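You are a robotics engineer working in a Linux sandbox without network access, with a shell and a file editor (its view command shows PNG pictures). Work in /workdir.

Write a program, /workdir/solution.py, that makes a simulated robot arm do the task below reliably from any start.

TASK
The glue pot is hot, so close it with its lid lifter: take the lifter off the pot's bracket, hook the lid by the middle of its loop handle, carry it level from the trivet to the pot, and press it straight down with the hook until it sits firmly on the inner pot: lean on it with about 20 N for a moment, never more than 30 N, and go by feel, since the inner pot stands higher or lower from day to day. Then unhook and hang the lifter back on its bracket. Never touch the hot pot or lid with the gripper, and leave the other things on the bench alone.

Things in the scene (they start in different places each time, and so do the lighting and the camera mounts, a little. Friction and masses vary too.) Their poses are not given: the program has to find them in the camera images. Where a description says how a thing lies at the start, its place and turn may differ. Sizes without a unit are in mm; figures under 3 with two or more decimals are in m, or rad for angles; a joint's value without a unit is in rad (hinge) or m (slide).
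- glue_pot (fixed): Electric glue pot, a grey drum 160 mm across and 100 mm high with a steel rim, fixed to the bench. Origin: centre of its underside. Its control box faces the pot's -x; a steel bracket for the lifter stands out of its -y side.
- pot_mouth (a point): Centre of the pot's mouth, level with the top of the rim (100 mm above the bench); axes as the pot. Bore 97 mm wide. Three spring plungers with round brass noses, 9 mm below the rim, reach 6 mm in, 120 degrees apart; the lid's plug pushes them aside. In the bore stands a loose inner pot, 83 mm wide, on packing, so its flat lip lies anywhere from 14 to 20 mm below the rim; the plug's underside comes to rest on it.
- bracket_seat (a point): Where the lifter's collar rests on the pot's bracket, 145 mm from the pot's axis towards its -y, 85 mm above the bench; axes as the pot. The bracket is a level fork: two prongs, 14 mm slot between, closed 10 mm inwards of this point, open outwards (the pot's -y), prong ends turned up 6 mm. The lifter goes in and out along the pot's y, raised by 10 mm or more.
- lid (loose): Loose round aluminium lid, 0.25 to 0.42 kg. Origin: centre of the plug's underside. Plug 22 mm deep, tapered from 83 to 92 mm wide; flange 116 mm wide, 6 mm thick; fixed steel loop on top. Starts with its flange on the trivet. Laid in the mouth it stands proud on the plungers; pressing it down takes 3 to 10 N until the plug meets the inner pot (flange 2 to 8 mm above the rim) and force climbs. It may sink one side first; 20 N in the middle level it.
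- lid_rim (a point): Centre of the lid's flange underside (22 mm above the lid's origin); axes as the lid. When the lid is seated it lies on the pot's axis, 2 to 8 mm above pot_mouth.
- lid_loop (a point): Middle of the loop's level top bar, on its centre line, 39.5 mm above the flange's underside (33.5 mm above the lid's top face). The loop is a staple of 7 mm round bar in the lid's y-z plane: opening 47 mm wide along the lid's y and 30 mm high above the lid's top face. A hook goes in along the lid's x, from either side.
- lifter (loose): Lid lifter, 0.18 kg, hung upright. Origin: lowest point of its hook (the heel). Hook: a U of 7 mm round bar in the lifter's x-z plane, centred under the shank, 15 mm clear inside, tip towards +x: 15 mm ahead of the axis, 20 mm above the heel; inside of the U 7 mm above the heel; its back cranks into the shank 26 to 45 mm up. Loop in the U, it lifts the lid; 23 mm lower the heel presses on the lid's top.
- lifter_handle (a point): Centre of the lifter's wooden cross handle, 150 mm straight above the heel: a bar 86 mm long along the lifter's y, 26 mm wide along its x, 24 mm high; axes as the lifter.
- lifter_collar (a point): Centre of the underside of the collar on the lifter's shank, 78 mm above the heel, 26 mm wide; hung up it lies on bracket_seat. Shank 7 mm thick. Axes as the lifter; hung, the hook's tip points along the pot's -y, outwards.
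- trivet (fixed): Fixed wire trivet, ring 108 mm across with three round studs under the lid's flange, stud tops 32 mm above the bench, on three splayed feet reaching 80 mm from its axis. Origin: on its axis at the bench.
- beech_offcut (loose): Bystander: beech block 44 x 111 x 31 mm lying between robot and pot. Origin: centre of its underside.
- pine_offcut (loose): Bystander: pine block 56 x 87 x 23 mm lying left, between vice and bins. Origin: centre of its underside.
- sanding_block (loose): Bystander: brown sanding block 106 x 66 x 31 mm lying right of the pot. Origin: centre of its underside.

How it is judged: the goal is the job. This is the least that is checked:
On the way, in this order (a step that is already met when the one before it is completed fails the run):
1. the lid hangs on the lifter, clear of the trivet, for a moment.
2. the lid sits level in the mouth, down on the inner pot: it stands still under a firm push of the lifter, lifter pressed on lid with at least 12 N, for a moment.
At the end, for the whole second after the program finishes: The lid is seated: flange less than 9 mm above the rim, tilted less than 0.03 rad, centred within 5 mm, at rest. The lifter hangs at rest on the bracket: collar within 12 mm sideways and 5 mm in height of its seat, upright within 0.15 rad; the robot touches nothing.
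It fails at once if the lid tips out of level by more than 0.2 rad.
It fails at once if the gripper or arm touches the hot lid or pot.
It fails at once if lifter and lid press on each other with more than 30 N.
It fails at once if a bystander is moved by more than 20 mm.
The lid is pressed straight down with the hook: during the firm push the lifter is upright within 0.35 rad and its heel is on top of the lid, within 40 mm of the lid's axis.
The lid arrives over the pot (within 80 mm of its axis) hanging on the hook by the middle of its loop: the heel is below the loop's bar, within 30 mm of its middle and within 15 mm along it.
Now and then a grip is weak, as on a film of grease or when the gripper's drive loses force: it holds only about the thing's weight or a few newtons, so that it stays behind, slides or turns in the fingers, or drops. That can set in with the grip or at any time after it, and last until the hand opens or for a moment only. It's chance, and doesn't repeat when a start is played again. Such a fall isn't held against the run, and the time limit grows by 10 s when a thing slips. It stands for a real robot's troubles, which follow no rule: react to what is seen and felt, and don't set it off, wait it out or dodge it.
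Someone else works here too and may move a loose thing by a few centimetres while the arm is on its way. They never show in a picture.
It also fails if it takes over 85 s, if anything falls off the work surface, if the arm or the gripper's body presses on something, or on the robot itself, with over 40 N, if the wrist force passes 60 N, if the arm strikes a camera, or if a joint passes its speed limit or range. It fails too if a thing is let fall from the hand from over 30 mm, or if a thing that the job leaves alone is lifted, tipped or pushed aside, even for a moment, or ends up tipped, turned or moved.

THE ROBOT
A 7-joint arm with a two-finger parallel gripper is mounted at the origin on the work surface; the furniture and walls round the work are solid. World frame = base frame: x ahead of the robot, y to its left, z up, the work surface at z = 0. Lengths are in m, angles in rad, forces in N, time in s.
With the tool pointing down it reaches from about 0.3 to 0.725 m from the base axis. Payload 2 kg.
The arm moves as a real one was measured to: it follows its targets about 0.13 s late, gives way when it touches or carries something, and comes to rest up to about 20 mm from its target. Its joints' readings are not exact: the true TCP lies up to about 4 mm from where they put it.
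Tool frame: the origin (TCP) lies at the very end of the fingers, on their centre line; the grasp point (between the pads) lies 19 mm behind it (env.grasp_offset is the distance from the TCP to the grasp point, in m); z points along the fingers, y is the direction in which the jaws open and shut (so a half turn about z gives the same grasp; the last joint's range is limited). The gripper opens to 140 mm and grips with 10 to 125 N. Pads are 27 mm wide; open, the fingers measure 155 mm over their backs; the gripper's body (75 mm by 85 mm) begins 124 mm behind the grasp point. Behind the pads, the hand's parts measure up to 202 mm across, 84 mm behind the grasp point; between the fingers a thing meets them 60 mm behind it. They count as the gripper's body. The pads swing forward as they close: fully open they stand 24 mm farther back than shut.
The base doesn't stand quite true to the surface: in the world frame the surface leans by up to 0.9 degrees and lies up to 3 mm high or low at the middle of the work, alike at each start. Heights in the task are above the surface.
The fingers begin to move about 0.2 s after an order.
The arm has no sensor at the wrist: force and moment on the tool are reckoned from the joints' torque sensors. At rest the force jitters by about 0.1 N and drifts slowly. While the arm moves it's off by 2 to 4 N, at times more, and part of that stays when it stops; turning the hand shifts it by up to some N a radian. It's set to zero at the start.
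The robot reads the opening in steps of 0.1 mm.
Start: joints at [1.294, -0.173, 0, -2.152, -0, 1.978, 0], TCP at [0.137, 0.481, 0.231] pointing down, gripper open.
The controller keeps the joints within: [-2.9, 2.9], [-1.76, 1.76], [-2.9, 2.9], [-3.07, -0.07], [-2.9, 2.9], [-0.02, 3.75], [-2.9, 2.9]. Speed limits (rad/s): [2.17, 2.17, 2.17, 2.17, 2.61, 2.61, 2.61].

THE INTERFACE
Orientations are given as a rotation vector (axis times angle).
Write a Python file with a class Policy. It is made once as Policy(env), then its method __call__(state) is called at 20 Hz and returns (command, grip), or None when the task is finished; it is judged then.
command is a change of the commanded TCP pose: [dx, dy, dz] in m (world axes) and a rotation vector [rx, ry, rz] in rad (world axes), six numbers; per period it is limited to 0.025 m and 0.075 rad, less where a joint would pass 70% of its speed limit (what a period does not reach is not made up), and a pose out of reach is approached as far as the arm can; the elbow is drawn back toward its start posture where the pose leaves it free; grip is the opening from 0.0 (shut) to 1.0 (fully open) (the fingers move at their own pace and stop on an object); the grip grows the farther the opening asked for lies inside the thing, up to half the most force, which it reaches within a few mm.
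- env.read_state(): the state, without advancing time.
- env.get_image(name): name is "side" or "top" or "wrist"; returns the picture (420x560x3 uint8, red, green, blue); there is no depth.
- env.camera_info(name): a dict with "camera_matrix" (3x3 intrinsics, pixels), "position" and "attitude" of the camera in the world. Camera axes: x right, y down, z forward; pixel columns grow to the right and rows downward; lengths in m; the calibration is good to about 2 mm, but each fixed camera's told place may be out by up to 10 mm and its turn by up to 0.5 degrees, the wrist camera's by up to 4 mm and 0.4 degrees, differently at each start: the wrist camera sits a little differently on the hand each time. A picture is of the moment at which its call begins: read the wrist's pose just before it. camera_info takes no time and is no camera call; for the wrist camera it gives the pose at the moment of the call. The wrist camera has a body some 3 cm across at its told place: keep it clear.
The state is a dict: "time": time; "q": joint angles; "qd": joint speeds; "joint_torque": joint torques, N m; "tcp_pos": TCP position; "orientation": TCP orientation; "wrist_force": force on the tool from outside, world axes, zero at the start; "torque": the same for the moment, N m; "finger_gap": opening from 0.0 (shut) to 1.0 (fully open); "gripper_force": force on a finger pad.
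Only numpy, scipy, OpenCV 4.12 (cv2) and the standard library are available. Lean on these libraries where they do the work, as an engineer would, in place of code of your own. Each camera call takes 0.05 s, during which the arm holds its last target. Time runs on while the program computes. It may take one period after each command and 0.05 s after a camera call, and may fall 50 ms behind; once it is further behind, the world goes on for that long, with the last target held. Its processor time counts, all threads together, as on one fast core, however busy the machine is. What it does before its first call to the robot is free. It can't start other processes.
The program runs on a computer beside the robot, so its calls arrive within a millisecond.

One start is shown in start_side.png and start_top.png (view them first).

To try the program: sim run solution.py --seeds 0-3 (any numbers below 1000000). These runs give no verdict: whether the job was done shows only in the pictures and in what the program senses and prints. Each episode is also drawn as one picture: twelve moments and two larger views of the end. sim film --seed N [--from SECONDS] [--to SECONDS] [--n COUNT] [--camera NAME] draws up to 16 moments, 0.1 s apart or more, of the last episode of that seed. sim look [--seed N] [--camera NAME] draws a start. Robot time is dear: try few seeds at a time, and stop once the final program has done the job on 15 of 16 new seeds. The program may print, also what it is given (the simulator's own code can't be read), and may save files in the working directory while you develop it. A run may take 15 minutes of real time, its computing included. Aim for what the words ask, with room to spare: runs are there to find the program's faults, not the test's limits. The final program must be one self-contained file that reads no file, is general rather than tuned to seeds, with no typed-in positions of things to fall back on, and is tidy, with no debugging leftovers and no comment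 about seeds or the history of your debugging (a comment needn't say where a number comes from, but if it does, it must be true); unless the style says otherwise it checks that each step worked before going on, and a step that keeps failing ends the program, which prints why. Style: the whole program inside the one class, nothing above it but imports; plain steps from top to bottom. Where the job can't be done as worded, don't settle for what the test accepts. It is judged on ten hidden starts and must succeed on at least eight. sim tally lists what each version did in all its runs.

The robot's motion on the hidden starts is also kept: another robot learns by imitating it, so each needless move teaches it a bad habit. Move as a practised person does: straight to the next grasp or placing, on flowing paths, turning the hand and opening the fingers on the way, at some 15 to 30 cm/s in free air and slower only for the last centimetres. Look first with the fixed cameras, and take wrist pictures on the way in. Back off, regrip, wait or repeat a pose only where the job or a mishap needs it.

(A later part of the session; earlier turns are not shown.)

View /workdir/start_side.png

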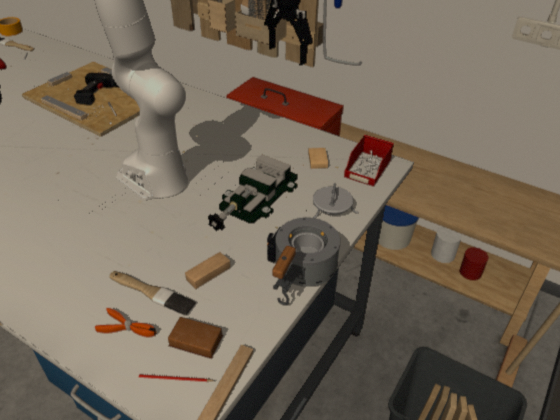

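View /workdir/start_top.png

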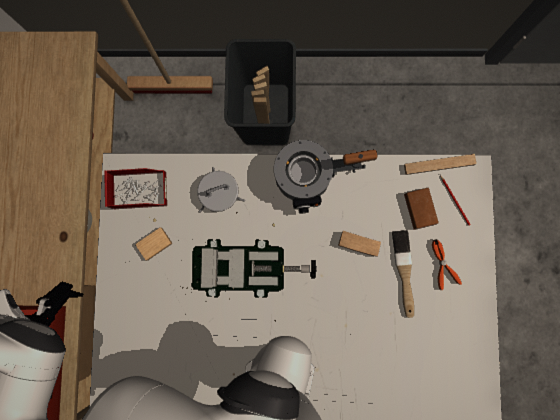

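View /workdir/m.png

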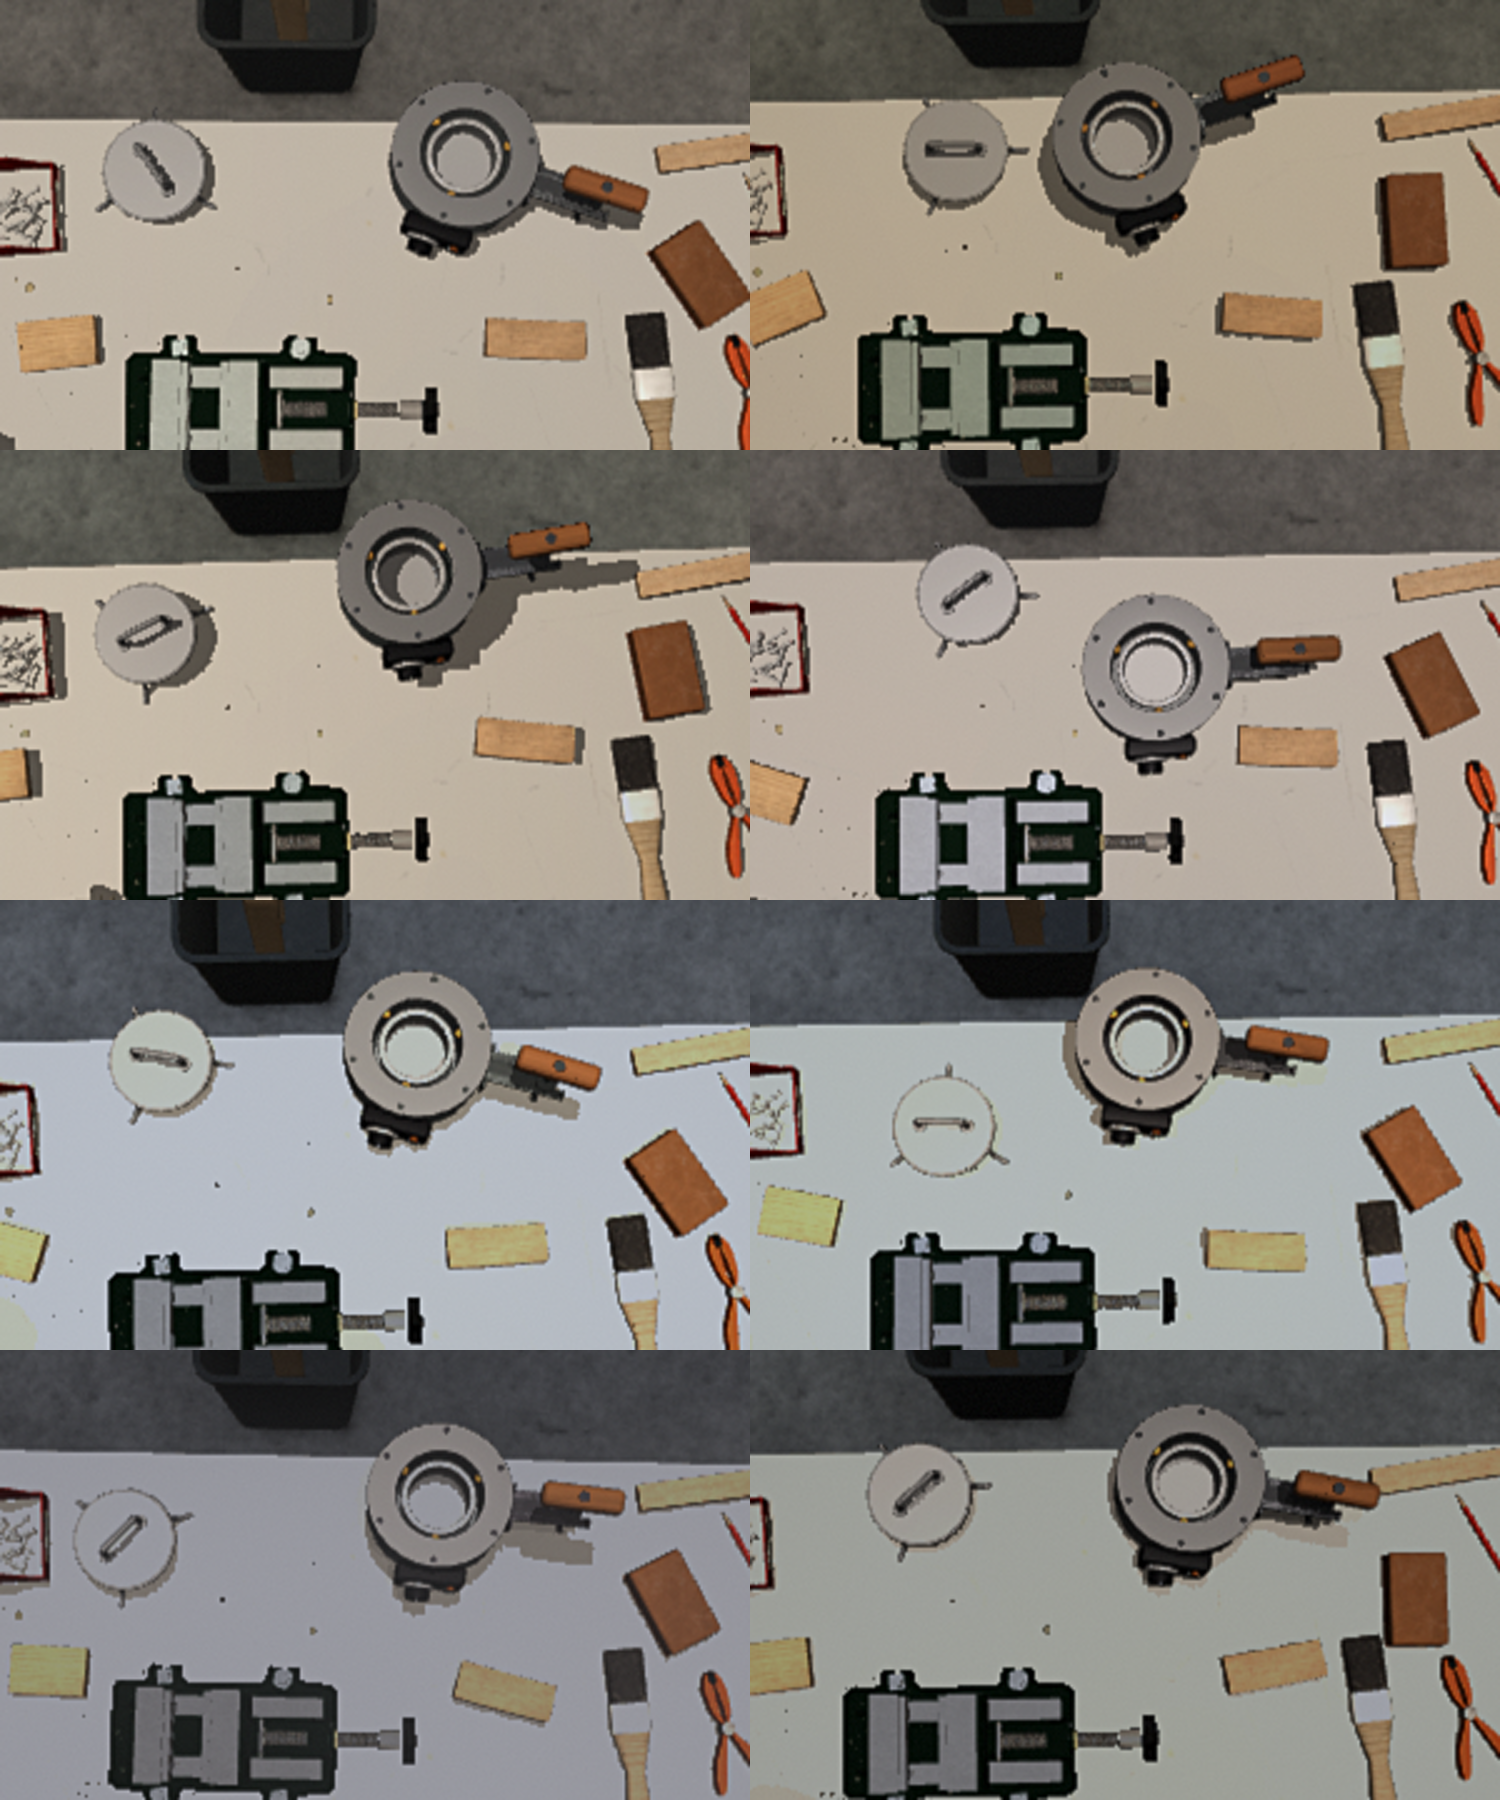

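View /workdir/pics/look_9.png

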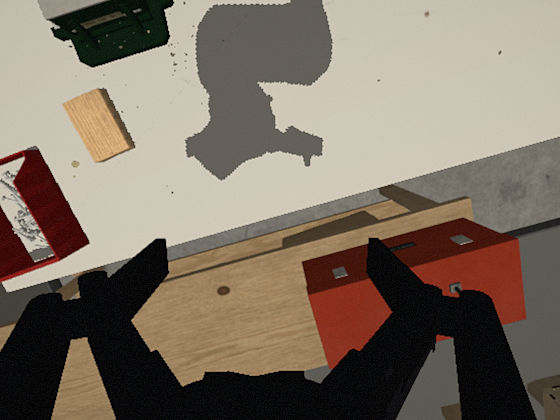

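```bash
cd /workdir; mkdir -p d; cat > grab.py <<'E'
import numpy as np, pickle, time, os
class Policy:
    def __init__(s, env): s.env=env
    def __call__(s, st):
        e=s.env
        d={n:(e.camera_info(n),e.get_image(n)) for n in ("top","side","wrist")}
        d['st']=st
        tag="%06d"%(abs(d['top'][0]['position'][0])*1e8%1e6)
        pickle.dump(d,open(f"d/start_{tag}.pkl","wb"))
        print(tag, {n:(np.round(d[n][0]['position'],4),np.round(d[n][0]['attitude'],4)) for n in ("top","side","wrist")})
        return None
E
sim run grab.py --seeds 0-11; python3 -c "
import pickle,glob,numpy as np
from scipy.spatial.transform import Rotation as R
np.set_printoptions(precision=4,suppress=True)
for f in glob.glob('d/start*')[:3]:
  d=pickle.load(open(f,'rb'));st=d['st'];print(st)
  for n in ('top','side','wrist'):print(d[n][0])
  T=R.from_rotvec(st['orientation']);w=d['wrist'][0]
  print(T.as_matrix(),T.inv().apply(w['position']-st['tcp_pos']),(T.inv()*R.from_rotvec(w['attitude'])).as_matrix())
"
```

```text
seed 0: ran (1.45 s)
  peaks (forces smoothed over 0.04 s; joint_speed as a share of its limit): {'wrist_N': 0.04, 'joint_speed': 0.0}
  printed:
    034233 {'top': (array([0.2803, 0.0077, 1.4234]), array([-2.1583,  2.1584, -0.1384])), 'side': (array([ 0.9587, -0.8848,  1.013 ]), array([-2.2218, -0.6252,  0.295 ])), 'wrist': (array([0.1056, 0.4085, 0.4542]), array([0.4261, 3.0581, 0.3617]))}
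seed 1: ran (1.45 s)
  peaks (forces smoothed over 0.04 s; joint_speed as a share of its limit): {'wrist_N': 0.04, 'joint_speed': 0.0}
  printed:
    525890 {'top': (array([ 0.2753, -0.0015,  1.4157]), array([-2.1512,  2.1924, -0.1145])), 'side': (array([ 0.9761, -0.8802,  1.0369]), array([-2.2394, -0.6619,  0.2922])), 'wrist': (array([0.1056, 0.4085, 0.4542]), array([0.4261, 3.0581, 0.3617]))}
seed 2: ran (1.45 s)
  peaks (forces smoothed over 0.04 s; joint_speed as a share of its limit): {'wrist_N': 0.04, 'joint_speed': 0.0}
  printed:
    465846 {'top': (array([ 0.2647, -0.0109,  1.4489]), array([-2.1229,  2.1881, -0.1289])), 'side': (array([ 0.9823, -0.8828,  1.0328]), array([-2.2195, -0.6216,  0.2802])), 'wrist': (array([0.1056, 0.4085, 0.4542]), array([0.4261, 3.0581, 0.3617]))}
seed 3: ran (1.45 s)
  peaks (forces smoothed over 0.04 s; joint_speed as a share of its limit): {'wrist_N': 0.04, 'joint_speed': 0.0}
  printed:
    950984 {'top': (array([ 0.2795, -0.0111,  1.4432]), array([-2.1527,  2.1793, -0.1178])), 'side': (array([ 0.958 , -0.8835,  1.0299]), array([-2.2306, -0.6483,  0.2504])), 'wrist': (array([0.1056, 0.4085, 0.4542]), array([0.4261, 3.0581, 0.3617]))}
seed 4: ran (1.45 s)
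  peaks (forces smoothed over 0.04 s; joint_speed as a share of its limit): {'wrist_N': 0.04, 'joint_speed': 0.0}
  printed:
    832767 {'top': (array([ 0.2783, -0.0039,  1.4106]), array([-2.1211,  2.197 , -0.146 ])), 'side': (array([ 0.9649, -0.8803,  1.0374]), array([-2.22  , -0.6784,  0.2662])), 'wrist': (array([0.1056, 0.4085, 0.4542]), array([0.4261, 3.0581, 0.3617]))}
seed 5: ran (1.45 s)
  peaks (forces smoothed over 0.04 s; joint_speed as a share of its limit): {'wrist_N': 0.04, 'joint_speed': 0.0}
  printed:
    365004 {'top': (array([ 0.2537, -0.0044,  1.4415]), array([-2.1301,  2.1782, -0.1491])), 'side': (array([ 0.985 , -0.8908,  1.0251]), array([-2.2093, -0.6338,  0.2959])), 'wrist': (array([0.1056, 0.4085, 0.4542]), array([0.4261, 3.0581, 0.3617]))}
seed 6: ran (1.45 s)
  peaks (forces smoothed over 0.04 s; joint_speed as a share of its limit): {'wrist_N': 0.04, 'joint_speed': 0.0}
  printed:
    961800 {'top': (array([ 0.2596, -0.0221,  1.4453]), array([-2.1869,  2.1319, -0.1302])), 'side': (array([ 0.9596, -0.8861,  1.0404]), array([-2.2288, -0.6302,  0.2595])), 'wrist': (array([0.1056, 0.4085, 0.4542]), array([0.4261, 3.0581, 0.3617]))}
seed 7: ran (1.45 s)
  peaks (forces smoothed over 0.04 s; joint_speed as a share of its limit): {'wrist_N': 0.04, 'joint_speed': 0.0}
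  printed:
    559882 {'top': (array([0.2756, 0.0053, 1.4134]), array([-2.1632,  2.1911, -0.1518])), 'side': (array([ 0.9595, -0.9016,  1.0098]), array([-2.1982, -0.6563,  0.2683])), 'wrist': (array([0.1056, 0.4085, 0.4542]), array([0.4261, 3.0581, 0.3617]))}
seed 8: ran (1.45 s)
  peaks (forces smoothed over 0.04 s; joint_speed as a share of its limit): {'wrist_N': 0.04, 'joint_speed': 0.0}
  printed:
    248142 {'top': (array([2.5250e-01, 1.0000e-04, 1.4372e+00]), array([-2.1247,  2.1882, -0.165 ])), 'side': (array([ 0.9858, -0.8789,  1.0331]), array([-2.2459, -0.6299,  0.2885])), 'wrist': (array([0.1056, 0.4085, 0.4542]), array([0.4261, 3.0581, 0.3617]))}
seed 9: ran (1.45 s)
  peaks (forces smoothed over 0.04 s; joint_speed as a share of its limit): {'wrist_N': 0.04, 'joint_speed': 0.0}
  printed:
    378611 {'top': (array([ 0.2538, -0.007 ,  1.4413]), array([-2.1536,  2.1363, -0.1365])), 'side': (array([ 0.9766, -0.9033,  1.0188]), array([-2.2028, -0.6497,  0.2654])), 'wrist': (array([0.1056, 0.4085, 0.4542]), array([0.4261, 3.0581, 0.3617]))}
seed 10: ran (1.45 s)
  peaks (forces smoothed over 0.04 s; joint_speed as a share of its limit): {'wrist_N': 0.04, 'joint_speed': 0.0}
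  printed:
    650559 {'top': (array([ 0.2665, -0.0105,  1.4468]), array([-2.133 ,  2.1976, -0.1408])), 'side': (array([ 0.9729, -0.8611,  1.0156]), array([-2.1918, -0.6923,  0.2756])), 'wrist': (array([0.1056, 0.4085, 0.4542]), array([0.4261, 3.0581, 0.3617]))}
seed 11: ran (1.45 s)
  peaks (forces smoothed over 0.04 s; joint_speed as a share of its limit): {'wrist_N': 0.04, 'joint_speed': 0.0}
  printed:
    268800 {'top': (array([ 0.2527, -0.006 ,  1.415 ]), array([-2.1602,  2.1366, -0.1544])), 'side': (array([ 0.9652, -0.8879,  1.0225]), array([-2.1985, -0.6508,  0.2682])), 'wrist': (array([0.1056, 0.4085, 0.4542]), array([0.4261, 3.0581, 0.3617]))}
12 run
{'time': 0.0, 'q': array([ 1.294 , -0.1737, -0.0001, -2.1529,  0.    ,  1.9783,  0.    ]), 'qd': array([ 0.0001, -0.0002, -0.0003, -0.0005, -0.0002, -0.0008, -0.0011]), 'joint_torque': array([  0.3178, -25.6601,   0.1735,  24.0422,   0.66  ,   2.6353,
        -0.073 ]), 'tcp_pos': array([0.1365, 0.4805, 0.2308]), 'orientation': array([ 2.5063,  1.8933, -0.0011]), 'wrist_force': array([0., 0., 0.]), 'torque': array([-0.0006,  0.0033, -0.0035]), 'gripper_force': 0.0, 'finger_gap': 1.0000928571428571}
{'camera_matrix': array([[500.3819,   0.    , 278.5157],
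       [  0.    , 500.3819, 208.3715],
       [  0.    ,   0.    ,   1.    ]]), 'position': array([0.2525, 0.0001, 1.4372]), 'attitude': array([-2.1247,  2.1882, -0.165 ])}
{'camera_matrix': array([[532.7783,   0.    , 277.3135],
       [  0.    , 532.7783, 212.1508],
       [  0.    ,   0.    ,   1.    ]]), 'position': array([ 0.9858, -0.8789,  1.0331]), 'attitude': array([-2.2459, -0.6299,  0.2885])}
{'camera_matrix': array([[301.3612,   0.    , 278.9199],
       [  0.    , 301.3612, 210.0979],
       [  0.    ,   0.    ,   1.    ]]), 'position': array([0.1056, 0.4085, 0.4542]), 'attitude': array([0.4261, 3.0581, 0.3617])}
[[ 0.2733  0.9619 -0.0003]
 [ 0.9619 -0.2733 -0.0008]
 [-0.0009 -0.     -1.    ]] [-0.078  -0.0101 -0.2233] [[ 0.0001  0.9722  0.2341]
 [-1.     -0.      0.0004]
 [ 0.0004 -0.2341  0.9722]]
{'time': 0.0, 'q': array([ 1.294 , -0.1737, -0.    , -2.1529, -0.    ,  1.9783, -0.    ]), 'qd': array([ 0.0001, -0.0009, -0.0007, -0.0004, -0.0003, -0.0002,  0.0002]), 'joint_torque': array([  0.3042, -25.631 ,   0.1852,  24.062 ,   0.6389,   2.6422,
        -0.0705]), 'tcp_pos': array([0.1365, 0.4805, 0.2308]), 'orientation': array([ 2.5063,  1.8934, -0.0011]), 'wrist_force': array([0., 0., 0.]), 'torque': array([0.0025, 0.0009, 0.0011]), 'gripper_force': 0.0, 'finger_gap': 1.0000928571428571}
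{'camera_matrix': array([[500.3819,   0.    , 278.5157],
       [  0.    , 500.3819, 208.3715],
       [  0.    ,   0.    ,   1.    ]]), 'position': array([ 0.2596, -0.0221,  1.4453]), 'attitude': array([-2.1869,  2.1319, -0.1302])}
{'camera_matrix': array([[532.7783,   0.    , 277.3135],
       [  0.    , 532.7783, 212.1508],
       [  0.    ,   0.    ,   1.    ]]), 'position': array([ 0.9596, -0.8861,  1.0404]), 'attitude': array([-2.2288, -0.6302,  0.2595])}
{'camera_matrix': array([[301.3612,   0.    , 278.9199],
       [  0.    , 301.3612, 210.0979],
       [  0.    ,   0.    ,   1.    ]]), 'position': array([0.1056, 0.4085, 0.4542]), 'attitude': array([0.4261, 3.0581, 0.3617])}
[[ 0.2733  0.9619 -0.0002]
 [ 0.9619 -0.2733 -0.0008]
 [-0.0009  0.     -1.    ]] [-0.0779 -0.0101 -0.2233] [[ 0.0001  0.9722  0.2342]
 [-1.      0.      0.0004]
 [ 0.0004 -0.2342  0.9722]]
{'time': 0.0, 'q': array([ 1.294 , -0.1737, -0.    , -2.1529,  0.    ,  1.9783, -0.    ]), 'qd': array([-0.0006, -0.0013,  0.0001, -0.0008,  0.    , -0.0015, -0.0007]), 'joint_torque': array([  0.2972, -25.6622,   0.1855,  24.0365,   0.6461,   2.6298,
        -0.0523]), 'tcp_pos': array([0.1365, 0.4805, 0.2308]), 'orientation': array([ 2.5063,  1.8934, -0.0012]), 'wrist_force': array([0., 0., 0.]), 'torque': array([-0.0005,  0.0013,  0.002 ]), 'gripper_force': 0.0, 'finger_gap': 1.0000928571428571}
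{'camera_matrix': array([[500.3819,   0.    , 278.5157],
       [  0.    , 500.3819, 208.3715],
       [  0.    ,   0.    ,   1.    ]]), 'position': array([ 0.2537, -0.0044,  1.4415]), 'attitude': array([-2.1301,  2.1782, -0.1491])}
{'camera_matrix': array([[532.7783,   0.    , 277.3135],
       [  0.    , 532.7783, 212.1508],
       [  0.    ,   0.    ,   1.    ]]), 'position': array([ 0.985 , -0.8908,  1.0251]), 'attitude': array([-2.2093, -0.6338,  0.2959])}
{'camera_matrix': array([[301.3612,   0.    , 278.9199],
       [  0.    , 301.3612, 210.0979],
       [  0.    ,   0.    ,   1.    ]]), 'position': array([0.1056, 0.4085, 0.4542]), 'attitude': array([0.4261, 3.0581, 0.3617])}
[[ 0.2733  0.9619 -0.0003]
 [ 0.9619 -0.2733 -0.0009]
 [-0.0009 -0.     -1.    ]] [-0.0779 -0.0101 -0.2233] [[ 0.0001  0.9722  0.2342]
 [-1.      0.      0.0004]
 [ 0.0004 -0.2342  0.9722]]
```

```bash
cd /workdir; i=0; for t in 034233 525890 465846 950984 832767 365004 961800 559882 248142 378611 650559 268800; do mv d/start_$t.pkl d/s$i.pkl; i=$((i+1)); done; python3 -c "
import cv2,numpy as np,pickle
ims=[cv2.resize(pickle.load(open(f'd/s{i}.pkl','rb'))['side'][1][170:330,230:380,::-1],None,fx=4,fy=4,interpolation=cv2.INTER_CUBIC) for i in range(6)]
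cv2.imwrite('m.png',np.vstack([np.hstack(ims[i:i+3]) for i in range(0,6,3)]))"
```

View /workdir/m.png

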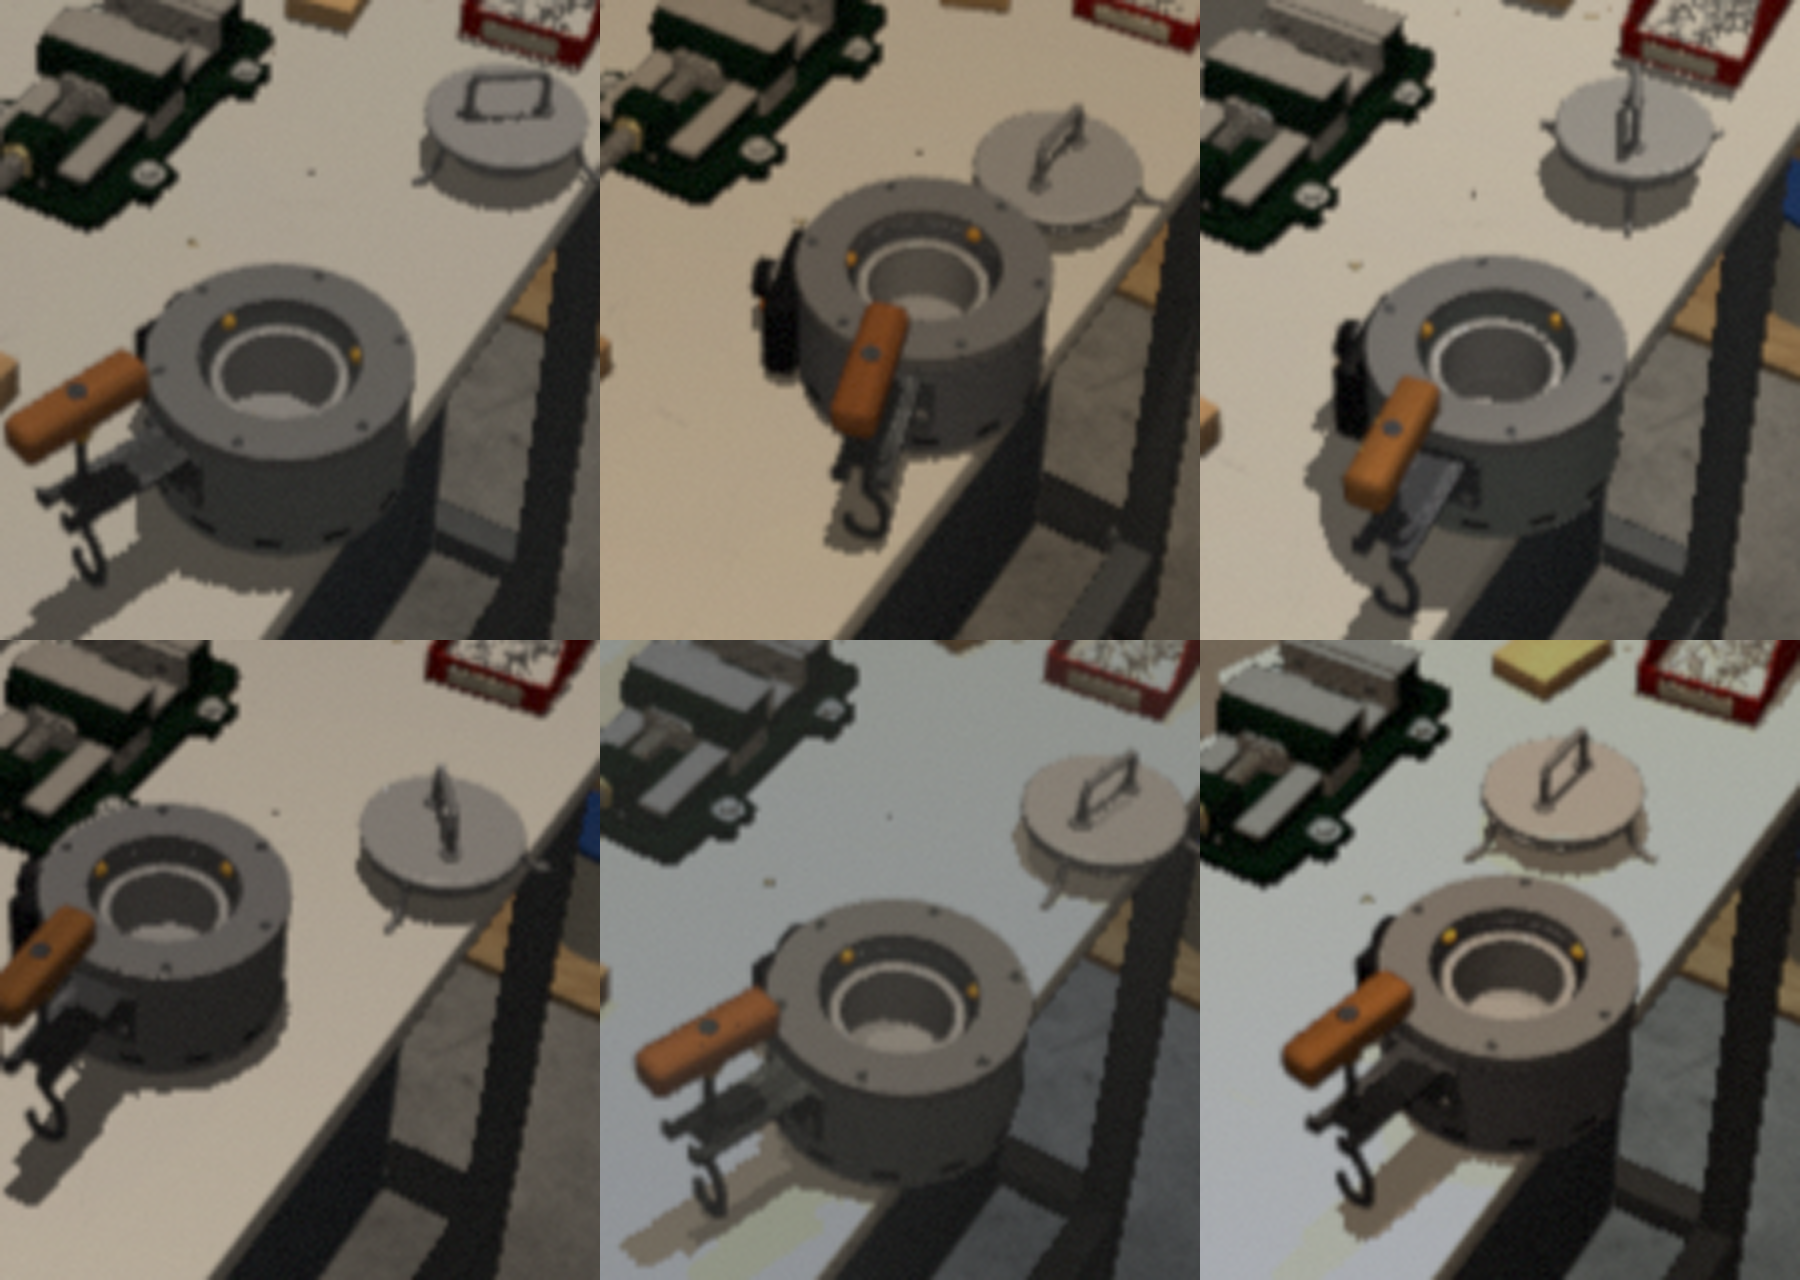

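```bash
cd /workdir; cat > exp1.py <<'E'
import numpy as np, cv2, pickle
from scipy.spatial.transform import Rotation as R
class Policy:
    def __init__(s, env):
        s.env=env; s.g=s.run(); s.log=[]; s.pics=[]
    def __call__(s, st):
        s.st=st
        return next(s.g,None)
    def pic(s,n):
        i=s.env.camera_info(n); st=s.env.read_state(); im=s.env.get_image(n); s.pics.append((n,i,im,st)); return i,im
    @staticmethod
    def rect(v,z,res=.003):
        i,im=v; Rm=R.from_rotvec(i['attitude']).as_matrix()
        A=np.array([[res,0,.2],[0,res,-.6],[0,0,z]]); A[:,2]-=i['position']
        return cv2.warpPerspective(im,i['camera_matrix']@Rm.T@A,(200,400),flags=cv2.WARP_INVERSE_MAP|cv2.INTER_LINEAR).astype(np.float32)
    @staticmethod
    def ring(im,r,res=.003):
        gx=cv2.Sobel(im,-1,1,0)/8; gy=cv2.Sobel(im,-1,0,1)/8
        m=(gx*gx+gy*gy).sum(2)+20
        c=(gx*gx-gy*gy).sum(2)/m; sn=2*(gx*gy).sum(2)/m
        n=int(r/res)+3; y,x=np.mgrid[-n:n+1,-n:n+1]; k=np.exp(-(np.hypot(x,y)-r/res)**2); k/=k.sum(); a=2*np.arctan2(y,x)
        return cv2.filter2D(c,-1,k*np.cos(a))+cv2.filter2D(sn,-1,k*np.sin(a))
    def coarse(s,v):
        im=s.rect(v,.1); sc=(s.ring(im,.08)+s.ring(im,.0485))/2
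        _,a,_,p=cv2.minMaxLoc(sc)
        sc=s.ring(s.rect(v,.038),.058); cv2.circle(sc,p,40,0,-1)
        _,b,_,l=cv2.minMaxLoc(sc); cv2.circle(sc,l,10,0,-1)
        pot=np.array(p)*.003+[.2,-.6]; lid=np.array(l)*.003+[.2,-.6]
        im=s.rect(v,.165); o=cv2.blur((im[...,0]-im[...,1])/(im.sum(2)+10),(5,5))
        an=np.arange(0,6.28,.02); rr=np.linspace(.11,.18,10)[:,None]/.003
        q=cv2.remap(o,np.float32(p[0]+rr*np.sin(an)),np.float32(p[1]-rr*np.cos(an)),1).mean(0)
        yaw=(an[q.argmax()]+np.pi)%(2*np.pi)-np.pi
        print(pot,lid,round(yaw,2),np.round([a,b,sc.max(),q.max()],2))
        return pot,lid,yaw
    def step(s,p,r,g):
        s.hist.append((p,r)); pd,rd=s.hist[max(0,len(s.hist)-4)]
        s.b+=s.ki*(pd-s.st['tcp_pos']); s.br+=s.ki*(rd*R.from_rotvec(s.st['orientation']).inv()).as_rotvec()
        P=p+s.b; Q=R.from_rotvec(s.br)*r
        c=np.r_[P-s.P,(Q*s.Q.inv()).as_rotvec()]; s.P,s.Q=P,Q; s.p,s.r=p,r
        s.log.append((s.st,p,r.as_rotvec(),s.b.copy(),s.br.copy()))
        return c,g
    def go(s,p,yaw,T,hold,g=1,every=0):
        p0,r0=s.p,s.r; d=(R.from_euler('xz',[np.pi,yaw])*r0.inv()).as_rotvec(); n=int(T*20)
        for k in range(1,n+1+int(hold*20)):
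            u=min(1,k/n); u=u**3*(10-15*u+6*u*u)
            if every and k%every==0: s.pic('wrist'); s.st=s.env.read_state(); s.hist.append(s.hist[-1])
            yield s.step(p0+u*(p-p0),R.from_rotvec(u*d)*r0,g)
    def run(s):
        s.p=s.P=s.st['tcp_pos'].copy(); s.r=s.Q=R.from_rotvec(s.st['orientation']); s.hist=[]; s.b=np.zeros(3); s.br=np.zeros(3); s.ki=0
        print(s.env.grasp_offset)
        pot,lid,yaw=s.coarse(s.pic('top')); s.pic('side')
        h=pot+.145*np.array([np.sin(yaw),-np.cos(yaw)])
        yield from s.go(np.r_[lid+[.03,0],.2],0,2.5,.7,.614); s.pic('wrist')
        s.ki=.15
        yield from s.go(np.r_[h,.24],yaw,2.5,1,.85,12)
        yield from s.go(np.r_[h,.195],yaw,.8,1,.85); s.pic('wrist'); s.pic('side')
        yield from s.go(np.r_[h+[.004,0],.195],yaw,.3,1,.85)
        pickle.dump((s.log,s.pics),open('d/e1_%d.pkl'%(pot[0]*1000),'wb'))
E
python3 -c "
import exp1,pickle
p=exp1.Policy(None)
for i in range(12): p.coarse(pickle.load(open(f'd/s{i}.pkl','rb'))['top'])
"; sim run exp1.py --seeds 4-6; ls d
```

```text
[ 0.548 -0.123] [0.539 0.222] -0.36 [0.79 0.71 0.5  0.19]
[ 0.527 -0.042] [0.527 0.147] 0.28 [0.78 0.71 0.45 0.22]
[ 0.569 -0.078] [0.521 0.225] 0.08 [0.76 0.72 0.5  0.19]
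[ 0.458 -0.075] [0.551 0.135] 0.02 [0.78 0.7  0.53 0.18]
[ 0.554 -0.096] [0.554 0.183] -0.32 [0.8  0.69 0.51 0.19]
[ 0.554 -0.069] [0.467 0.156] -0.2 [0.83 0.66 0.49 0.21]
[ 0.539 -0.117] [0.482 0.234] -0.08 [0.79 0.66 0.47 0.16]
[ 0.551 -0.135] [0.545 0.165] -0.22 [0.8  0.73 0.5  0.2 ]
[ 0.515 -0.141] [0.479 0.111] -0.32 [0.83 0.69 0.49 0.21]
[ 0.572 -0.117] [0.518 0.201] 0.16 [0.82 0.66 0.48 0.2 ]
[ 0.563 -0.126] [0.47  0.147] -0.26 [0.76 0.61 0.49 0.2 ]
[ 0.497 -0.099] [0.563 0.192] -0.36 [0.77 0.73 0.48 0.19]
seed 4: ran (11.6 s)
  peaks (forces smoothed over 0.04 s; joint_speed as a share of its limit): {'wrist_N': 1.6, 'joint_speed': 0.24}
  printed:
    0.0188
    [ 0.554 -0.096] [0.554 0.183] -0.32 [0.8  0.69 0.51 0.19]
seed 5: ran (11.6 s)
  peaks (forces smoothed over 0.04 s; joint_speed as a share of its limit): {'wrist_N': 1.47, 'joint_speed': 0.23}
  printed:
    0.0188
    [ 0.554 -0.069] [0.467 0.156] -0.2 [0.83 0.66 0.49 0.21]
seed 6: ran (11.6 s)
  peaks (forces smoothed over 0.04 s; joint_speed as a share of its limit): {'wrist_N': 1.94, 'joint_speed': 0.25}
  printed:
    0.0188
    [ 0.539 -0.117] [0.482 0.234] -0.08 [0.79 0.66 0.47 0.16]
seed 4 drawn, picture: /workdir/pics/film_15_4.png
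seed 5 drawn, picture: /workdir/pics/film_15_5.png
seed 6 drawn, picture: /workdir/pics/film_15_6.png
3 run
e1_539.pkl
e1_554.pkl
s0.pkl
s1.pkl
s10.pkl
s11.pkl
s2.pkl
s3.pkl
s4.pkl
s5.pkl
s6.pkl
s7.pkl
s8.pkl
s9.pkl
```

```bash
cd /workdir; python3 -c "
import cv2,numpy as np,pickle
from scipy.spatial.transform import Rotation as R
np.set_printoptions(precision=1,suppress=True,linewidth=200)
log,pics=pickle.load(open('d/e1_554.pkl','rb'))
ims=[p[2][...,::-1] for p in pics if p[0]=='wrist']
p2=[p[2][...,::-1] for p in pickle.load(open('d/e1_539.pkl','rb'))[1] if p[0]=='wrist']
ims=ims[:5]+ims[6:]+[p2[0],p2[2],p2[-1]]
cv2.imwrite('m.png',np.vstack([np.hstack(ims[i:i+3]) for i in range(0,9,3)]))
for st,p,r,b,br in log[::3]: print('%.2f'%st['time'],p*1e3,(st['tcp_pos']-p)*1e3,b*1e3,(R.from_rotvec(st['orientation'])*R.from_rotvec(r).inv()).as_rotvec()*1e3,br*1e3,st['wrist_force'],round(st['finger_gap']*140,1))
"
```

View /workdir/m.png

```text
0.00 [136.5 480.5 230.8] [-0.  0.  0.] [0. 0. 0.] [-0.   0.   0.1] [0. 0. 0.] [0. 0. 0.] 140.0
0.25 [138.1 479.  230.6] [-1.6  1.5  0.1] [0. 0. 0.] [ 0.  -0.   5.8] [0. 0. 0.] [ 0.  -0.2 -0.1] 140.0
0.40 [144.4 473.3 230.1] [-7.5  6.9  0.5] [0. 0. 0.] [-0.3  0.2 27.5] [0. 0. 0.] [ 0.1  0.3 -0.2] 117.7
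0.55 [157.4 461.7 229. ] [-16.1  15.8   0.1] [0. 0. 0.] [-3.1  2.4 63.7] [0. 0. 0.] [-0.6  2.6 -0.6] 86.2
0.70 [177.7 443.4 227.3] [-24.4  26.6  -1.6] [0. 0. 0.] [ -9.    7.3 100.4] [0. 0. 0.] [ 0.3 -0.6  0.5] 86.0
0.85 [205.2 418.7 224.9] [-32.5  36.5  -2.4] [0. 0. 0.] [-13.7  14.9 132.5] [0. 0. 0.] [-0.7 -1.3  0.5] 86.0
1.00 [238.7 388.5 222.1] [-39.8  43.7  -1.3] [0. 0. 0.] [-14.2  22.8 159.7] [0. 0. 0.] [0.9 0.1 2.5] 86.0
1.15 [276.6 354.4 218.8] [-44.1  47.4   0.5] [0. 0. 0.] [-13.3  25.  180.7] [0. 0. 0.] [ 1.8 -1.7  1.3] 86.0
1.30 [316.8 318.2 215.4] [-46.3  48.6   1.6] [0. 0. 0.] [ -9.6  24.9 193.1] [0. 0. 0.] [ 1.8  0.4 -0.7] 86.0
1.45 [356.9 282.1 212. ] [-46.8  47.2   1.8] [0. 0. 0.] [ -4.8  24.4 195.8] [0. 0. 0.] [ 2.7 -0.9  1. ] 86.0
1.60 [394.8 248.  208.7] [-46.3  43.3   2.6] [0. 0. 0.] [  2.8  22.  188.6] [0. 0. 0.] [ 3.4 -1.3  0.8] 86.0
1.75 [428.3 217.8 205.9] [-46.4  36.8   3.9] [0. 0. 0.] [ 15.4  16.7 172.1] [0. 0. 0.] [ 0.6 -2.2  2.1] 86.0
1.90 [455.8 193.1 203.5] [-44.5  28.6   3.2] [0. 0. 0.] [ 21.6  11.7 148.2] [0. 0. 0.] [ 2.2 -1.6  0.8] 86.0
2.05 [476.1 174.8 201.8] [-37.2  19.6   2.2] [0. 0. 0.] [ 16.4   6.3 119.5] [0. 0. 0.] [ 4.  -1.7 -0.8] 86.0
2.20 [489.1 163.1 200.7] [-27.   10.    0.7] [0. 0. 0.] [ 4.4  2.9 89.1] [0. 0. 0.] [ 2.  -0.3 -1.2] 86.0
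2.35 [495.4 157.5 200.1] [-16.9   1.   -1.1] [0. 0. 0.] [-7.9  1.4 60.2] [0. 0. 0.] [ 2.7 -1.2  1.3] 86.0
2.50 [497. 156. 200.] [-8.8 -5.4 -2.6] [0. 0. 0.] [-13.3   1.4  36.6] [0. 0. 0.] [ 3.4 -1.   2.2] 86.0
2.65 [497. 156. 200.] [-5.  -7.8 -3. ] [0. 0. 0.] [-14.3   1.2  25.1] [0. 0. 0.] [ 2.5 -2.9  0.9] 86.0
2.80 [497. 156. 200.] [-4.5 -7.  -2.6] [0. 0. 0.] [-14.4   0.3  22.9] [0. 0. 0.] [ 1.9 -2.8  0.7] 86.0
2.95 [497. 156. 200.] [-4.7 -6.3 -2.3] [0. 0. 0.] [-14.5  -0.3  22.7] [0. 0. 0.] [ 2.3 -2.1  0.6] 86.0
3.10 [497. 156. 200.] [-4.6 -6.3 -2.1] [0. 0. 0.] [-14.7  -0.8  21.7] [0. 0. 0.] [ 2.4 -2.   0.3] 86.0
3.25 [497. 156. 200.] [-4.5 -6.4 -1.9] [0. 0. 0.] [-14.8  -1.2  20.3] [0. 0. 0.] [ 2.2 -2.4  0.2] 86.0
3.45 [497.1 155.3 200.1] [-4.6 -5.5 -1.8] [2.  2.9 0.8] [-14.   -1.3  19. ] [ 6.5  0.6 -8.7] [ 1.9 -2.9 -0.3] 86.0
3.60 [497.4 150.7 200.6] [-4.4  0.5 -1.8] [4.  5.1 1.5] [-8.6 -0.6 16.6] [ 11.3   1.  -15.8] [ 1.7 -2.4 -0.5] 95.9
3.75 [498.2 140.  201.7] [-2.8 10.3 -2.1] [5.2 5.9 1.9] [-4.3 -1.6 13.6] [ 13.8   1.5 -20.3] [ 1.3 -2.7 -0.7] 119.0
3.95 [499.6 121.8 203.7] [ 0.8 16.7 -3. ] [5.2 5.  2.5] [-3.1 -3.7 -1.8] [ 15.3   2.8 -19.8] [ 0.5 -2.3  0.3] 119.0
4.10 [501.5  96.1 206.5] [ 2.5 29.  -5.6] [3.6 3.4 3.5] [-3.1 -3.9 -6.2] [ 16.6   4.6 -11.6] [ 2.7 -1.1  1.6] 119.0
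4.25 [504.   63.9 210. ] [ 4.1 40.5 -9.1] [0.9 0.3 5.6] [-3.4 -1.8  3.3] [18.1  6.  -4. ] [ 2.5 -0.5  0.1] 119.0
4.40 [506.8  26.6 214.1] [  3.9  45.2 -10.8] [-2.2 -3.5  8.6] [-1.2  4.3 12.5] [19.2  4.9  0.5] [ 4.6 -1.3  2.2] 119.0
4.60 [509.8 -13.8 218.5] [ 1.4 30.9 -5.7] [-4.5 -6.  10.7] [ 8.9  5.2 10.6] [17.2  2.4  3. ] [ 3.4 -4.7  0.9] 119.0
4.75 [512.9 -54.9 223. ] [-2.7 38.2 -2.9] [-5.1 -5.2 10.6] [15.9  0.5 15.5] [11.   1.4  6.1] [ 2.7 -0.8  0.4] 119.0
4.90 [515.9 -94.5 227.3] [-5.6 45.6 -1.8] [-4.4 -6.7  9.6] [18.6 -4.4 20.8] [3.  2.5 7.4] [ 2.8 -0.9 -1.1] 119.0
5.05 [ 518.6 -130.3  231.2] [-8.5 44.4  0.8] [ -2.3 -10.5   7.8] [ 19.  -11.9  21.7] [-5.7  6.6  6.9] [2.9 1.4 0.7] 119.0
5.25 [ 520.9 -160.5  234.5] [-8.6 21.7  3.8] [  0.9 -12.9   5.2] [  7.6 -15.1  12.1] [-11.8  13.2   6.1] [ 3.6 -2.7  1.9] 119.0
5.40 [ 522.7 -183.7  237. ] [-6.9 16.4  1.2] [  3.6 -10.9   3.1] [-6.3 -7.5 11.5] [-11.1  18.    6.5] [ 3.8 -1.6 -1.2] 119.0
5.55 [ 523.9 -199.4  238.7] [-3.8 10.4 -1.6] [ 5.1 -8.5  2.6] [-20.2   3.8  11.1] [-4.1 18.   5.9] [ 4.9 -2.9 -1. ] 119.0
5.70 [ 524.5 -207.9  239.7] [-0.9  1.9 -2.9] [ 5.6 -5.7  3.2] [-23.5  10.9   6.4] [ 6.6 13.9  4.9] [ 5.3 -3.6 -0.7] 119.0
5.90 [ 524.7 -210.8  240. ] [ 1.6 -6.7 -2. ] [ 5.1 -2.2  4.2] [-14.2  10.9  -1.1] [14.9  8.7  5.1] [ 3.5 -2.6  0.7] 119.0
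6.05 [ 524.7 -211.   240. ] [ 2.3 -7.1 -0.7] [4.2 1.3 4.7] [-9.2  8.6 -2.9] [19.7  4.5  6.4] [ 4.2 -1.3  0.5] 119.0
6.20 [ 524.7 -211.   240. ] [ 3.5 -4.3 -0.7] [2.8 3.7 4.9] [-5.7  7.3 -0.3] [22.8  1.1  7. ] [ 2.9 -2.1  0.4] 119.0
6.35 [ 524.7 -211.   240. ] [ 4.4 -2.  -0.9] [0.9 4.9 5.3] [-3.6  6.7  2.5] [24.7 -2.   6.2] [ 3.5 -2.1  0.1] 119.0
6.55 [ 524.7 -211.   240. ] [ 4.4 -1.9 -1. ] [-1.1  5.7  5.7] [-2.1  6.4  2. ] [25.9 -4.9  5.1] [ 3.4 -1.5  0.4] 119.0
6.70 [ 524.7 -211.   240. ] [ 4.1 -2.6 -1. ] [-3.   6.8  6.2] [-1.6  6.2  0.5] [26.7 -7.7  4.7] [ 4.1 -2.2  0.3] 119.0
6.85 [ 524.7 -211.   240. ] [ 4.  -2.5 -0.3] [-4.8  7.9  6.5] [-0.9  4.6  0.4] [ 27.2 -10.    4.5] [ 4.4 -2.3 -0.1] 119.0
7.00 [ 524.7 -211.   240. ] [ 2.6 -1.3  0.5] [-6.3  8.7  6.3] [1.  3.5 1.1] [ 27.1 -11.7   4.1] [ 3.7 -1.6 -0.7] 119.0
7.15 [ 524.7 -211.   239.3] [0.4 0.3 1.6] [-6.8  8.8  6. ] [3.5 3.  1.8] [ 25.8 -13.2   3.4] [ 3.3 -2.7 -0.9] 119.0
7.30 [ 524.7 -211.   231.9] [-1.7  1.6  8.7] [-6.4  8.3  5.5] [5.8 4.  2.2] [ 23.6 -14.7   2.4] [ 2.4 -3.4 -0.9] 119.0
7.45 [ 524.7 -211.   217.5] [-3.6  2.5 18.7] [-4.9  7.3  4.1] [7.3 6.4 2.3] [ 20.3 -17.5   1.4] [ 1.5 -3.2 -0.1] 119.0
7.60 [ 524.7 -211.   203.1] [-3.7  2.6 21.6] [-3.3  6.1  1.2] [5.4 1.6 2.4] [ 17.6 -19.1   0.3] [ 2.7 -2.1 -0.6] 119.0
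7.75 [ 524.7 -211.   195.7] [-4.9  3.1 13.4] [-1.3  4.8 -1.9] [ 3.7 -2.1  2.4] [ 15.7 -18.5  -0.7] [ 1.8 -2.5  0.1] 119.0
7.90 [ 524.7 -211.   195. ] [-5.6  3.   1.1] [ 1.2  3.4 -3. ] [ 2.4 -1.1  2. ] [ 14.4 -17.7  -1.7] [ 1.7 -2.  -0.8] 119.0
8.05 [ 524.7 -211.   195. ] [-4.5  2.1 -4.5] [ 3.4  2.3 -1.5] [1.3 0.3 1.7] [ 13.7 -17.8  -2.5] [ 2.8 -1.6 -0.3] 119.0
8.20 [ 524.7 -211.   195. ] [-3.9  1.8 -5.2] [5.2 1.5 0.8] [ 1.  -0.5  1.4] [ 13.2 -17.7  -3.1] [ 1.9 -0.8  0.3] 119.0
8.35 [ 524.7 -211.   195. ] [-2.3  1.1 -3.5] [6.6 0.9 2.7] [-0.1 -4.   1.3] [ 13.  -16.5  -3.7] [ 2.6 -0.9  0.4] 119.0
8.50 [ 524.7 -211.   195. ] [ 0.   0.2 -0.8] [6.9 0.6 3.4] [-1.9 -9.4  1.3] [ 13.6 -13.1  -4.3] [ 3.7 -0.7  0.1] 119.0
8.65 [ 524.7 -211.   195. ] [ 1.9 -0.4  0.8] [6.3 0.7 3.3] [ -3.1 -12.9   1.5] [14.8 -7.7 -5. ] [ 4.  -0.8  0.5] 119.0
8.80 [ 524.7 -211.   195. ] [ 2.7 -0.7  0.7] [5.2 1.  2.9] [ -3.1 -12.6   1.6] [16.3 -1.9 -5.7] [ 3.3 -1.1  0.7] 119.0
9.05 [ 525.6 -211.   195. ] [ 1.1 -0.5 -0.6] [4.2 1.3 2.9] [-0.6 -5.6  1.5] [17.   2.1 -6.4] [ 3.  -1.6  0.6] 119.0
9.20 [ 528.6 -211.   195. ] [-2.  -0.3 -0.6] [3.5 1.5 3.2] [ 0.3 -3.2  1.8] [17.   3.9 -7.1] [ 3.7 -1.3  1. ] 119.0
9.35 [ 528.7 -211.   195. ] [-0.8  0.1 -0. ] [3.6 1.5 3.3] [ 0.6 -2.   3.4] [16.8  5.  -8.4] [ 3.7 -1.7  2.4] 119.0
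9.50 [ 528.7 -211.   195. ] [0.5 0.2 0.1] [3.6 1.4 3.2] [ 0.9 -0.9  4.5] [ 16.5   5.5 -10.3] [ 3.2 -2.2  1.6] 119.0
9.65 [ 528.7 -211.   195. ] [ 0.9  0.  -0.2] [3.2 1.4 3.3] [ 1.3 -0.1  4.5] [ 15.9   5.7 -12.3] [ 3.4 -2.   2.2] 119.0
9.80 [ 528.7 -211.   195. ] [ 0.8 -0.1 -0.3] [2.8 1.4 3.4] [1.7 0.1 4. ] [ 15.3   5.7 -14.2] [ 3.5 -1.8  2. ] 119.0
9.95 [ 528.7 -211.   195. ] [ 0.7 -0.2 -0.3] [2.5 1.5 3.5] [2.  0.1 3.8] [ 14.4   5.6 -15.9] [ 3.6 -1.8  1.9] 119.0
10.10 [ 528.7 -211.   195. ] [ 0.8 -0.1 -0.3] [2.1 1.5 3.7] [ 2.2 -0.   3.8] [ 13.4   5.6 -17.7] [ 3.6 -1.6  1.7] 119.0
10.25 [ 528.7 -211.   195. ] [ 0.9  0.1 -0.3] [1.8 1.5 3.8] [ 2.5 -0.1  2.6] [ 12.3   5.7 -19. ] [ 3.7 -1.8  1.4] 119.0
```

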